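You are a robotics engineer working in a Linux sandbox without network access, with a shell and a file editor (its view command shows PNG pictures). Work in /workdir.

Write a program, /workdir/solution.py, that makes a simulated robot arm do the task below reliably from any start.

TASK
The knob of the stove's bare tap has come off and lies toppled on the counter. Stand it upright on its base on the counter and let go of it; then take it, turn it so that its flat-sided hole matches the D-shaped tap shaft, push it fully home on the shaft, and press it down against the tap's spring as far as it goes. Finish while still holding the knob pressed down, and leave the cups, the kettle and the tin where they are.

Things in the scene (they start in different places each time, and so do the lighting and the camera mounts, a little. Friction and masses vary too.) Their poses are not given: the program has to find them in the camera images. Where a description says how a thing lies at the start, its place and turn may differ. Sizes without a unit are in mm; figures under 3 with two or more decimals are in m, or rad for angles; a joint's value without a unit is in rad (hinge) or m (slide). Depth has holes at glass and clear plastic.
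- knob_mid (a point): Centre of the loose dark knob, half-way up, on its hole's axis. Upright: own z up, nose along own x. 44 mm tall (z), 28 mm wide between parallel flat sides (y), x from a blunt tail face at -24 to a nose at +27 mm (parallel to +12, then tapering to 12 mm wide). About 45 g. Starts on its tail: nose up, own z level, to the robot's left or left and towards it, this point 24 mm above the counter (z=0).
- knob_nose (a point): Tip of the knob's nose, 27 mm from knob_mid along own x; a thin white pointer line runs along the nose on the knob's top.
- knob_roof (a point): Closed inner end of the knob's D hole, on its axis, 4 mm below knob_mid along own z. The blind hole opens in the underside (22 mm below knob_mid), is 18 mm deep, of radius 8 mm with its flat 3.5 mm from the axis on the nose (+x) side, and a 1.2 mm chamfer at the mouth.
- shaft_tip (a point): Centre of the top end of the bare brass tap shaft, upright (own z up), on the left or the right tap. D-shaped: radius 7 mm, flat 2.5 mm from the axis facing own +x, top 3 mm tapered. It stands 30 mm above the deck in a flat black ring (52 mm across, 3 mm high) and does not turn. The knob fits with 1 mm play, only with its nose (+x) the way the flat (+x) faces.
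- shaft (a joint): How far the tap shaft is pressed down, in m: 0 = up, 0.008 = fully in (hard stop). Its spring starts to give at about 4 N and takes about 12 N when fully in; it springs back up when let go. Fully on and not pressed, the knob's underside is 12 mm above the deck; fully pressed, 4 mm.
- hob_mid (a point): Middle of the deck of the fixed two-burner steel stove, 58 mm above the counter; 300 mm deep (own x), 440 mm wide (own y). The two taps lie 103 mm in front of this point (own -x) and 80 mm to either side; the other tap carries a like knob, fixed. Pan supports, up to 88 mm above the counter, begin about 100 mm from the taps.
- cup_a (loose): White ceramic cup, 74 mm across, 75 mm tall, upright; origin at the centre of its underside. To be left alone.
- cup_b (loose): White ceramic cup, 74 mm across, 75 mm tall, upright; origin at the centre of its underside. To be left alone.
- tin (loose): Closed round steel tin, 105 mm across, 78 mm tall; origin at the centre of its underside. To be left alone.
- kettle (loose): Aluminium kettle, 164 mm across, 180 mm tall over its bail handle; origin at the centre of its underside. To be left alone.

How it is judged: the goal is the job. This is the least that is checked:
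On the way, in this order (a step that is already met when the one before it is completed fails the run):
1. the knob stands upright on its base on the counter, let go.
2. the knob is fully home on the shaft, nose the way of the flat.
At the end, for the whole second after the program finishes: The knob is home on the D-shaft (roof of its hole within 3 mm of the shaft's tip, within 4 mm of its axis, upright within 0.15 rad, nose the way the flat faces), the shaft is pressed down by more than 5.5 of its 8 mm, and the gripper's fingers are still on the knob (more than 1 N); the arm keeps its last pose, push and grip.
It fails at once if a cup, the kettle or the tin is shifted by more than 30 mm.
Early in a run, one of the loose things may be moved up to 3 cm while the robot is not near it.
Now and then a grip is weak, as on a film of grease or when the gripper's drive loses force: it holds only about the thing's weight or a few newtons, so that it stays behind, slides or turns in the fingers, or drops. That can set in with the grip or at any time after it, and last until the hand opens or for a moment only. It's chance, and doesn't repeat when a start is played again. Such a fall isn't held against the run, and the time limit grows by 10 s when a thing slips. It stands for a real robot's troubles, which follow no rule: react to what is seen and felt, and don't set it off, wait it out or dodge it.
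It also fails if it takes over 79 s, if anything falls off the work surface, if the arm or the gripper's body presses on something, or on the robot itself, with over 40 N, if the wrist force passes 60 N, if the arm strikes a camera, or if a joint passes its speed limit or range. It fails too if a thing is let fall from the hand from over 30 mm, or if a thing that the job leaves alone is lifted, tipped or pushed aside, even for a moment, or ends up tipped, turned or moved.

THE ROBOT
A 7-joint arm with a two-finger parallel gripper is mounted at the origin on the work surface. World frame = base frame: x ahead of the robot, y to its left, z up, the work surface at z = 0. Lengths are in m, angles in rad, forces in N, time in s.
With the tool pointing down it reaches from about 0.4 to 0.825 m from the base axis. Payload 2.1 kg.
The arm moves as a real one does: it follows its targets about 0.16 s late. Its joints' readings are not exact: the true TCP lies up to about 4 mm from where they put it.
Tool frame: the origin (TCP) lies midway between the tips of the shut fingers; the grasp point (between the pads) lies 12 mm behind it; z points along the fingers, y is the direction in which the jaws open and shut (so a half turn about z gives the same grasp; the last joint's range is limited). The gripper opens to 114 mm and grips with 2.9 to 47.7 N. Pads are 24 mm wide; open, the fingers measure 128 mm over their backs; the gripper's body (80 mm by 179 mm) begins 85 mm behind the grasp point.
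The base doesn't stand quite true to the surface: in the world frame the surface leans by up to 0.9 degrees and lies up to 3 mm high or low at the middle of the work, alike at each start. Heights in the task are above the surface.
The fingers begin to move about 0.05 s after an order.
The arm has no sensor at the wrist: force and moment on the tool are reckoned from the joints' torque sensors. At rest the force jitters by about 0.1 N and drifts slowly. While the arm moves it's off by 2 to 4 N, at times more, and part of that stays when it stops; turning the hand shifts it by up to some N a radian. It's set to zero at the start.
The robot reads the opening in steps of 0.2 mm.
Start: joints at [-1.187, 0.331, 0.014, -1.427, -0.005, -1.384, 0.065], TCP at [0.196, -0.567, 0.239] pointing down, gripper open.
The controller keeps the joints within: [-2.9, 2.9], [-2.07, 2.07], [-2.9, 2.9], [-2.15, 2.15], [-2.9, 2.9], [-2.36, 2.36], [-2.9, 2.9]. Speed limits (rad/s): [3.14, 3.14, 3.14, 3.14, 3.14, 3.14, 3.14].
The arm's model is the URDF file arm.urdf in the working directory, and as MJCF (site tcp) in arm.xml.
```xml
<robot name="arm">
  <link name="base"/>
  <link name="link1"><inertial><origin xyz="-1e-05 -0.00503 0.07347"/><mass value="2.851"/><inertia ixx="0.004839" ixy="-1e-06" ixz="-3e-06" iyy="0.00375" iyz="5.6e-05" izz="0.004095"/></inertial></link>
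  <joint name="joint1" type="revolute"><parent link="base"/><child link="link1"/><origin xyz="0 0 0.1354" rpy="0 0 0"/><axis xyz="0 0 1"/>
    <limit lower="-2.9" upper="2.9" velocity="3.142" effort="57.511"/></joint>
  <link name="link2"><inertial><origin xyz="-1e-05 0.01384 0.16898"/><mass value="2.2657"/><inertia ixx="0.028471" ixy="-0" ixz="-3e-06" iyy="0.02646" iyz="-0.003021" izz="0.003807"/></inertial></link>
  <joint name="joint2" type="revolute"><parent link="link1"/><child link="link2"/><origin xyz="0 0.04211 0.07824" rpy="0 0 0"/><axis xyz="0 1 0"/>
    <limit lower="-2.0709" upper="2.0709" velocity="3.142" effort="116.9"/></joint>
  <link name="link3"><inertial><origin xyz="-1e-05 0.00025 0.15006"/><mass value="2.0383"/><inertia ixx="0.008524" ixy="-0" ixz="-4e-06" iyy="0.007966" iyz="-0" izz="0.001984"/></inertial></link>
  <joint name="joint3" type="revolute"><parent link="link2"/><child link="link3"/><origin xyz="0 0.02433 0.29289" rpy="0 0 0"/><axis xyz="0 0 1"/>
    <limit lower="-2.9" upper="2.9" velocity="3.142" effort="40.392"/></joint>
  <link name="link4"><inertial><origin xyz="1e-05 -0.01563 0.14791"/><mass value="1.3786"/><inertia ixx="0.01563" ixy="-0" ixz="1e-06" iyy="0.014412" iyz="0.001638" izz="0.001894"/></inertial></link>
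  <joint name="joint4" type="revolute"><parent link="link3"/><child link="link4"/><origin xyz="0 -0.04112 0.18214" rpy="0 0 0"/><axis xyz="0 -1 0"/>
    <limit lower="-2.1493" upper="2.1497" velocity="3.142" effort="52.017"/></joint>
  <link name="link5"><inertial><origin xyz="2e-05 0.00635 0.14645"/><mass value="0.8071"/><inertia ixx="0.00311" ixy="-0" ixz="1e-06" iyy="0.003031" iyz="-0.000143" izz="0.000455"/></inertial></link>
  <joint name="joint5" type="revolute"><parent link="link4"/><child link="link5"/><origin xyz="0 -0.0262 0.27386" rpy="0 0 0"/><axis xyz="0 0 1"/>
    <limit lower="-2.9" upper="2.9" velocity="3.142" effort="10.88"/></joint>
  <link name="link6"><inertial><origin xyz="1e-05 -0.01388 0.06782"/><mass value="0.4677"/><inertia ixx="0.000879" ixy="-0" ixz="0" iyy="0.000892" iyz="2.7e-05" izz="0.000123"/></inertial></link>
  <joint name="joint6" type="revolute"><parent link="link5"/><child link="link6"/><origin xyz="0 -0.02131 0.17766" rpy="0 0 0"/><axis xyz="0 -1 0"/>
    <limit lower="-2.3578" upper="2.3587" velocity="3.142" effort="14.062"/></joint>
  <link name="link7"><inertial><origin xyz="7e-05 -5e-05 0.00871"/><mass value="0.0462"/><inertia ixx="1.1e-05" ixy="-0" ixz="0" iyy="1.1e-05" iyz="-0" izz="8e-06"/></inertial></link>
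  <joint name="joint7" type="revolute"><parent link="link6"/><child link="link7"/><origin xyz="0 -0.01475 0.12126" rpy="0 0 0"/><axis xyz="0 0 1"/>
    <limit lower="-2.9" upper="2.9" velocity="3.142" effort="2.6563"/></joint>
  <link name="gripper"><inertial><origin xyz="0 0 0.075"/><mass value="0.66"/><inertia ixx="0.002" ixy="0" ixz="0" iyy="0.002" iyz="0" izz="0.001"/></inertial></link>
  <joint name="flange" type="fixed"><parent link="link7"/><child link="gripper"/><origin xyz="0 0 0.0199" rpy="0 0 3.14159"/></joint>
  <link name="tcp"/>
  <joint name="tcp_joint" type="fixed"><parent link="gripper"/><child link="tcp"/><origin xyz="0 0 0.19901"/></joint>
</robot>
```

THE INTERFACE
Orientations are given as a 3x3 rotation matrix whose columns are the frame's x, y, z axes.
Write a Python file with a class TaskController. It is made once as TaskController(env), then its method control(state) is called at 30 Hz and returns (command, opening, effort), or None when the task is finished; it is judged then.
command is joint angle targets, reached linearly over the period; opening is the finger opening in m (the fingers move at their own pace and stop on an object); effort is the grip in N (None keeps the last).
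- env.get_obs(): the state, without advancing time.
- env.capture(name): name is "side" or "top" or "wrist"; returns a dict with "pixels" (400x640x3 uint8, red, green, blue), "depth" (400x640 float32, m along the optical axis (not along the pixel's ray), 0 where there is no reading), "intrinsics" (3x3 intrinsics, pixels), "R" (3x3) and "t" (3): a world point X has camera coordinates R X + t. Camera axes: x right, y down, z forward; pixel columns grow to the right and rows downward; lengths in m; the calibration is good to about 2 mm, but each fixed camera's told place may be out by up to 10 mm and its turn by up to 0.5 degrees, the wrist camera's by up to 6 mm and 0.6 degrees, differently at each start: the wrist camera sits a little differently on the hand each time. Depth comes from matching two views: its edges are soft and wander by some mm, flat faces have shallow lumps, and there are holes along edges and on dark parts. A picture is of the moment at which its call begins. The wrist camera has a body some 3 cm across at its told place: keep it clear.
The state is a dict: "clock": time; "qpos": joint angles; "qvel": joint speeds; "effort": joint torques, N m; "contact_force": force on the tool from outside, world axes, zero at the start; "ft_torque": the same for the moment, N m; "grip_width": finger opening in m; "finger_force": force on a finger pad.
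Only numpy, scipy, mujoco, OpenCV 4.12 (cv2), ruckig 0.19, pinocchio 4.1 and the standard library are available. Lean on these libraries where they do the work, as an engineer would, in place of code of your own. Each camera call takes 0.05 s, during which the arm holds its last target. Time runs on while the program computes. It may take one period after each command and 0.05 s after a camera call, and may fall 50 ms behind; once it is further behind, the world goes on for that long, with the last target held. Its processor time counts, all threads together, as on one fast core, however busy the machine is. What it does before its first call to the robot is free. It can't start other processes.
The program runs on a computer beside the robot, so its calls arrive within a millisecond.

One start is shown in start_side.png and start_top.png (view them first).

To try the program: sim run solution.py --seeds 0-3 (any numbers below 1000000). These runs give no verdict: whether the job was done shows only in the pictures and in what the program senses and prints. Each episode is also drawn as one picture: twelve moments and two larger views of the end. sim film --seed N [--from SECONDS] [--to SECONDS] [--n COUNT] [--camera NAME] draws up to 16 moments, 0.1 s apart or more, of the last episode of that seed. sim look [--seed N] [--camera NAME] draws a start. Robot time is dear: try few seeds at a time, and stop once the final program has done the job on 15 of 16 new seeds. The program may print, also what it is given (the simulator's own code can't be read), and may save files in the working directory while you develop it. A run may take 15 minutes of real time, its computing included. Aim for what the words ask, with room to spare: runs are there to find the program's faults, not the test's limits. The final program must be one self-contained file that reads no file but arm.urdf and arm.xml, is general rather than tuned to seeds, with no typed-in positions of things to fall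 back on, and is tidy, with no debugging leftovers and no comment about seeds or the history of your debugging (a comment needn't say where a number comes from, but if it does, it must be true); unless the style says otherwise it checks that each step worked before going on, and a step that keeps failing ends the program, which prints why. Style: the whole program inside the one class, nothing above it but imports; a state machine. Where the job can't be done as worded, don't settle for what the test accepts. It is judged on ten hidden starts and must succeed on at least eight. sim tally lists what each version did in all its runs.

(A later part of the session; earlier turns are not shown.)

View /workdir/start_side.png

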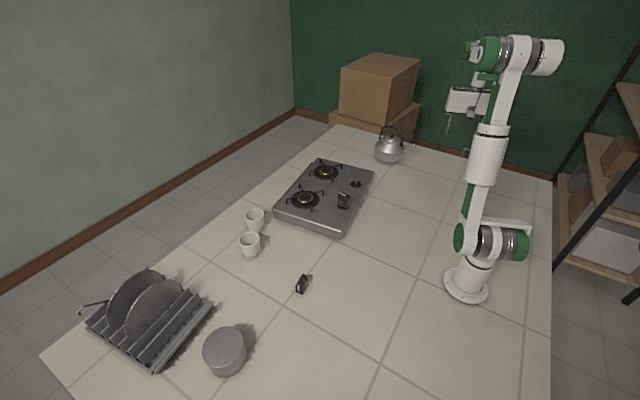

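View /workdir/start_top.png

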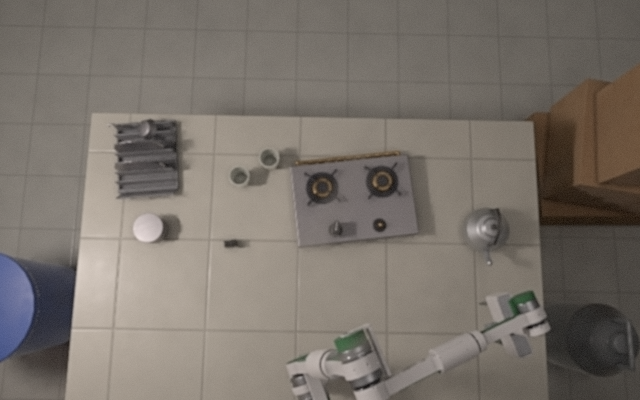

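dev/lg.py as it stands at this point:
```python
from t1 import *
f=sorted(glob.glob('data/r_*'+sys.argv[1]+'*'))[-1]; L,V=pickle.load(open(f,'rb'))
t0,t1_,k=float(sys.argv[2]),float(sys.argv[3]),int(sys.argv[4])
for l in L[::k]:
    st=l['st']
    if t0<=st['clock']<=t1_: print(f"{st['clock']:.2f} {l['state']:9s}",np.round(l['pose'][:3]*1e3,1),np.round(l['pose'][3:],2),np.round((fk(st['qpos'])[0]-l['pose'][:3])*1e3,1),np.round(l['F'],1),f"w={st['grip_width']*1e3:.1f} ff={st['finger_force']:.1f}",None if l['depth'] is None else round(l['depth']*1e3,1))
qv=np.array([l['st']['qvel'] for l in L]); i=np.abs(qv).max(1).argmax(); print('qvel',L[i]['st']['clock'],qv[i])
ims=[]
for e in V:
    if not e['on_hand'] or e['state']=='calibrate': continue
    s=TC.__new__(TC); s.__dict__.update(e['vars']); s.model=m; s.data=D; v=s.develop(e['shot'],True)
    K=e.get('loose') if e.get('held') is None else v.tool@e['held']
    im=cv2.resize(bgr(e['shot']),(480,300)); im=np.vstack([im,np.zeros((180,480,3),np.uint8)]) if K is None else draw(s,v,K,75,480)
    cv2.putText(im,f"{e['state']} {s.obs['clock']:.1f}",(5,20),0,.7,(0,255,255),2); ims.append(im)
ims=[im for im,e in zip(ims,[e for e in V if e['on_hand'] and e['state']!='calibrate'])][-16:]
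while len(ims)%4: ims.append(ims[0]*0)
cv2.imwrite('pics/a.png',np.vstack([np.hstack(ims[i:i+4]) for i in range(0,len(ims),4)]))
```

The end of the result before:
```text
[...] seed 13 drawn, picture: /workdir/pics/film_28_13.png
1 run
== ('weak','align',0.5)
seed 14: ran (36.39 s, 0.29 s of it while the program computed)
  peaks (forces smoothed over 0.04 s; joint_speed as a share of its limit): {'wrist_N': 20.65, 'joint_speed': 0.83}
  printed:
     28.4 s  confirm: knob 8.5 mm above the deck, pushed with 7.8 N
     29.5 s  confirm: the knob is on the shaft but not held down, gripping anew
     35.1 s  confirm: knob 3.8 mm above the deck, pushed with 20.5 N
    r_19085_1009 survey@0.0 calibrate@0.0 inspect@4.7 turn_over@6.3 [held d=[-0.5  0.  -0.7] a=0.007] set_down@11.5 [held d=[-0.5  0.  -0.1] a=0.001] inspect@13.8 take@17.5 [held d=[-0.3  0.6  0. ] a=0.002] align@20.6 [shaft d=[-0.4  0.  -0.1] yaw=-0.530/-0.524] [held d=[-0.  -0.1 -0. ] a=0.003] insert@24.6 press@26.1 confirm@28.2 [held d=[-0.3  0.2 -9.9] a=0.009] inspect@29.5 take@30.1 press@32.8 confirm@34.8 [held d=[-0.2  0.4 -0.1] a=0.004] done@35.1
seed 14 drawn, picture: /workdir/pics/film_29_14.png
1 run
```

```bash
cd /workdir/dev; python lg.py 18851 47.4 49.4 4; python lg.py 19085 1 1 4; python lg.py 19032 16 16.7 4;  python lg.py 18944 52.8 54.6 4; python - <<'E'
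import pickle,glob,numpy as np
np.set_printoptions(precision=2,suppress=True)
for n in ('18944','19085','18560'):
    L,V=pickle.load(open(glob.glob(f'../data/r_{n}*')[0],'rb'))
    qv=np.array([l['st']['qvel'] for l in L]); i=np.abs(qv).max(1).argmax()
    for k in range(i-18,i+12,3): print(L[k]['state'],L[k]['pose'],(L[k]['q']-L[k-1]['q'])*30,L[k]['q'][5].round(2),np.abs(qv[k]).max().round(2))
    print()
E
```

View /workdir/pics/film_27_12.png

```text
47.50 press     [485.5 -97.3  82.3] [ 1.73 -0.01  0.01] [ 0.2 -0.4  2.6] [-0.7  0.1  4.1] w=28.0 ff=16.2 19.4
47.63 press     [485.5 -97.3  80.8] [ 1.73 -0.01  0.01] [ 0.3 -0.4  2.5] [-0.6  0.9  3.7] w=28.0 ff=16.2 21.1
47.77 press     [485.5 -97.3  79.2] [ 1.73 -0.01  0.01] [ 0.3 -0.4  2.4] [0.3 0.8 3.6] w=28.0 ff=16.2 22.8
47.90 press     [485.5 -97.3  78. ] [ 1.73 -0.01  0.01] [ 0.2 -0.4  1.9] [0.4 1.3 2.9] w=28.0 ff=16.2 24.4
48.03 press     [485.5 -97.3  78. ] [ 1.73 -0.01  0.01] [ 0.2 -0.3  1. ] [-0.2  1.4  5.8] w=27.7 ff=40.0 25.3
48.17 press     [485.5 -97.3  77. ] [ 1.73 -0.01  0.01] [ 0.2 -0.4  1.6] [-0.1  1.4  5.8] w=27.7 ff=40.0 25.8
48.30 press     [485.5 -97.3  75.9] [ 1.73 -0.01  0.01] [ 0.3 -0.4  1.8] [-1.   1.5  7. ] w=27.7 ff=40.0 26.6
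48.43 press     [485.5 -97.3  75. ] [ 1.73 -0.01  0.01] [ 0.3 -0.4  1.9] [-0.8  1.6  8.8] w=27.7 ff=40.0 27.5
48.57 press     [485.5 -97.3  74.1] [ 1.73 -0.01  0.01] [ 0.3 -0.4  2. ] [-1.   1.5  9.1] w=27.7 ff=40.0 28.3
48.70 press     [485.5 -97.3  73.2] [ 1.73 -0.01  0.01] [ 0.3 -0.4  2.1] [-0.8  1.7 10. ] w=27.7 ff=40.0 29.0
48.83 press     [485.4 -97.3  72.5] [ 1.73 -0.01  0.01] [ 0.3 -0.4  2.1] [-1.8  1.6 11. ] w=27.7 ff=40.0 29.7
48.97 press     [485.4 -97.3  71.8] [ 1.73 -0.01  0.01] [ 0.3 -0.4  2.2] [-1.9  1.8 11.4] w=27.7 ff=40.0 30.3
49.10 press     [485.4 -97.3  71.1] [ 1.73 -0.01  0.01] [ 0.3 -0.4  2.3] [-1.4  1.9 12.3] w=27.7 ff=40.0 30.9
49.28 confirm   [485.4 -97.3  71.1] [ 1.73 -0.01  0.01] [ 0.3 -0.4  1.7] [-1.6  2.3 12.4] w=27.7 ff=40.0 31.5
qvel 30.9417 [-1.2036 -0.3034 -0.0076  0.8262  2.0459  0.0756  0.9396]
qvel 15.7083 [ 0.6209 -0.0133 -0.0029  0.0151 -2.419  -0.076   2.5618]
16.12 turn_over [516.1 213.3  30.2] [2.3  0.78 0.01] [ 0.1  0.1 -7.9] [-2.7  2.   0.9] w=28.0 ff=15.1 85.7
16.25 turn_over [516.1 213.3  37.7] [2.3  0.78 0.01] [ -1.   -1.1 -12.6] [-3.   2.1 -1.7] w=28.0 ff=14.7 83.0
16.38 turn_over [516.1 213.3  38.3] [2.3  0.78 0.01] [-1.4 -2.1 -5.6] [-2.3  1.9 -0.3] w=28.0 ff=14.7 75.5
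16.52 turn_over [516.1 213.3  38.3] [2.3  0.78 0.01] [-0.7 -1.3 -1.8] [-1.9  2.3 -1.7] w=28.0 ff=14.7 71.6
qvel 24.8667 [-0.6489  0.0279 -0.0061  0.5053  1.6354 -0.3729 -2.3854]
52.88 press     [ 472.6 -224.2   81. ] [-1.36 -0.01 -0.01] [ 0.  -0.1  2.7] [ 0.5 -0.   2.7] w=28.0 ff=22.5 20.4
53.01 press     [ 472.6 -224.2   79.4] [-1.36 -0.01 -0.01] [-0.  -0.1  2.4] [ 0.2 -0.9  3.6] w=28.0 ff=22.5 22.3
53.14 press     [ 472.6 -224.2   77.8] [-1.36 -0.01 -0.01] [-0.  -0.   2.3] [-0.3 -0.2  3.5] w=28.0 ff=22.5 24.0
53.27 press     [ 472.6 -224.2   77.8] [-1.36 -0.01 -0.01] [-0.  -0.1  1.1] [-0.5 -0.1  4.7] w=27.7 ff=40.0 25.2
53.41 press     [ 472.6 -224.2   77. ] [-1.36 -0.01 -0.01] [-0.  -0.   1.4] [-0.7 -0.3  5.9] w=27.7 ff=40.0 25.7
53.54 press     [ 472.6 -224.2   76. ] [-1.36 -0.01 -0.01] [ 0.  -0.   1.8] [-0.9  0.2  6.3] w=27.7 ff=40.0 26.4
53.67 press     [ 472.6 -224.2   74.9] [-1.36 -0.01 -0.01] [ 0.  -0.1  2. ] [-1.   0.7  7.4] w=27.7 ff=40.0 27.2
53.81 press     [ 472.6 -224.2   73.9] [-1.36 -0.01 -0.01] [ 0.2 -0.2  2.2] [-0.3 -0.   8.5] w=27.7 ff=40.0 28.0
53.94 press     [ 472.6 -224.2   73. ] [-1.36 -0.01 -0.01] [ 0.3 -0.2  2.3] [-0.5  0.4  8.2] w=27.7 ff=40.0 28.8
54.08 press     [ 472.6 -224.2   72.2] [-1.36 -0.01 -0.01] [ 0.3 -0.2  2.4] [-0.8  1.2  9.5] w=27.7 ff=40.0 29.5
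54.21 press     [ 472.6 -224.2   71.4] [-1.36 -0.01 -0.01] [ 0.5 -0.3  2.5] [-1.1  1.5 10.3] w=27.7 ff=40.0 30.2
54.34 press     [ 472.6 -224.2   70.6] [-1.36 -0.01 -0.01] [ 0.5 -0.3  2.7] [-1.1  1.1 10.6] w=27.7 ff=40.0 30.8
54.52 confirm   [ 472.6 -224.2   70.4] [-1.36 -0.01 -0.01] [ 0.5 -0.3  2.1] [-2.1  1.1 11.8] w=27.7 ff=40.0 31.6
qvel 41.6917 [ 0.6605 -0.2195 -0.0003 -0.0356 -1.3656  0.5232  2.5884]
inspect [ 0.47  0.22  0.08  1.48 -0.7   0.01] [ 0.21 -0.33  0.   -0.23 -0.1   0.56  0.76] -0.95 0.37
inspect [ 0.47  0.22  0.08  1.41 -0.66  0.01] [ 0.31 -0.38  0.   -0.24 -0.23  0.67  1.08] -0.89 0.61
inspect [ 0.48  0.22  0.09  1.32 -0.62  0.01] [ 0.42 -0.39  0.   -0.21 -0.45  0.74  1.48] -0.81 0.89
inspect [ 0.48  0.22  0.09  1.22 -0.57  0.01] [ 0.54 -0.35  0.   -0.15 -0.79  0.74  1.98] -0.74 1.23
inspect [ 0.48  0.22  0.09  1.12 -0.52  0.01] [ 0.63 -0.27  0.   -0.07 -1.21  0.61  2.5 ] -0.67 1.67
inspect [ 0.48  0.23  0.09  1.   -0.46  0.01] [ 0.65 -0.15  0.    0.04 -1.58  0.35  2.5 ] -0.63 2.14
inspect [ 0.49  0.23  0.1   0.88 -0.4   0.01] [ 0.59 -0.01  0.    0.16 -1.66 -0.02  2.5 ] -0.62 2.59
inspect [ 0.49  0.23  0.1   0.77 -0.35  0.01] [ 0.47  0.12  0.    0.29 -1.39 -0.37  2.5 ] -0.64 2.39
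inspect [ 0.49  0.23  0.1   0.65 -0.29  0.01] [ 0.33  0.21  0.    0.4  -0.95 -0.6   2.5 ] -0.7 2.3
inspect [ 0.49  0.23  0.1   0.54 -0.23  0.  ] [ 0.21  0.27  0.    0.46 -0.55 -0.69  2.5 ] -0.76 2.45

inspect [ 0.48  0.34  0.09  1.39 -0.68  0.01] [ 0.45 -0.54  0.   -0.48 -0.24  1.17  1.61] -0.75 1.03
inspect [ 0.48  0.33  0.09  1.24 -0.64  0.01] [ 0.6  -0.47  0.   -0.37 -0.74  1.18  2.27] -0.63 1.4
inspect [ 0.49  0.33  0.09  1.1  -0.6   0.01] [ 0.74 -0.36  0.   -0.26 -1.56  1.06  2.5 ] -0.52 1.86
inspect [ 0.49  0.33  0.09  0.94 -0.55  0.01] [ 0.8  -0.21  0.   -0.15 -2.5   0.7   2.5 ] -0.44 2.29
inspect [ 0.49  0.33  0.1   0.78 -0.51  0.01] [ 0.7  -0.05  0.   -0.03 -2.5   0.08  2.5 ] -0.41 2.51
inspect [ 0.49  0.33  0.1   0.62 -0.46  0.01] [ 0.52  0.09  0.    0.18 -2.5  -0.53  2.5 ] -0.44 2.51
inspect [ 0.49  0.33  0.1   0.46 -0.41  0.01] [ 0.36  0.2   0.    0.38 -1.7  -0.87  2.5 ] -0.52 2.56
inspect [ 0.49  0.32  0.1   0.31 -0.37  0.01] [ 0.22  0.27  0.    0.51 -0.48 -0.96  2.5 ] -0.62 2.19
inspect [ 0.49  0.32  0.1   0.15 -0.32  0.  ] [ 0.1   0.3   0.    0.56 -0.07 -0.93  2.5 ] -0.71 2.47
inspect [ 0.5   0.32  0.1   0.   -0.28  0.  ] [-0.    0.3   0.    0.55  0.15 -0.84  2.5 ] -0.8 2.5

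turn_over [ 0.34 -0.07  0.23 -0.41  0.12 -0.  ] [ 0.6  -0.53  0.   -0.4  -0.02  0.66  1.35] -1.42 0.95
turn_over [ 0.35 -0.05  0.23 -0.49  0.04 -0.  ] [ 0.83 -0.51  0.   -0.42 -0.25  0.69  1.69] -1.35 1.15
turn_over [ 0.36 -0.03  0.23 -0.57 -0.04 -0.  ] [ 1.09 -0.42  0.   -0.39 -0.54  0.65  2.09] -1.29 1.49
turn_over [ 0.37 -0.    0.23 -0.66 -0.13 -0.  ] [ 1.32 -0.24  0.   -0.33 -0.86  0.49  2.47] -1.23 1.84
turn_over [ 0.38  0.02  0.23 -0.75 -0.22 -0.01] [ 1.43  0.03  0.   -0.2  -1.09  0.21  2.5 ] -1.2 2.2
turn_over [ 0.38  0.04  0.23 -0.83 -0.31 -0.01] [ 1.38  0.33  0.   -0.03 -1.12 -0.12  2.5 ] -1.2 2.42
turn_over [ 0.39  0.06  0.23 -0.92 -0.39 -0.01] [ 1.18  0.6   0.    0.17 -0.95 -0.41  2.5 ] -1.23 2.53
turn_over [ 0.4   0.08  0.23 -1.01 -0.48 -0.01] [ 0.93  0.8   0.    0.36 -0.7  -0.61  2.41] -1.29 2.38
turn_over [ 0.41  0.11  0.23 -1.09 -0.56 -0.01] [ 0.68  0.91  0.    0.53 -0.46 -0.72  1.57] -1.36 2.42
turn_over [ 0.41  0.12  0.23 -1.17 -0.64 -0.01] [ 0.47  0.93  0.    0.64 -0.27 -0.78  1.2 ] -1.43 2.02
```

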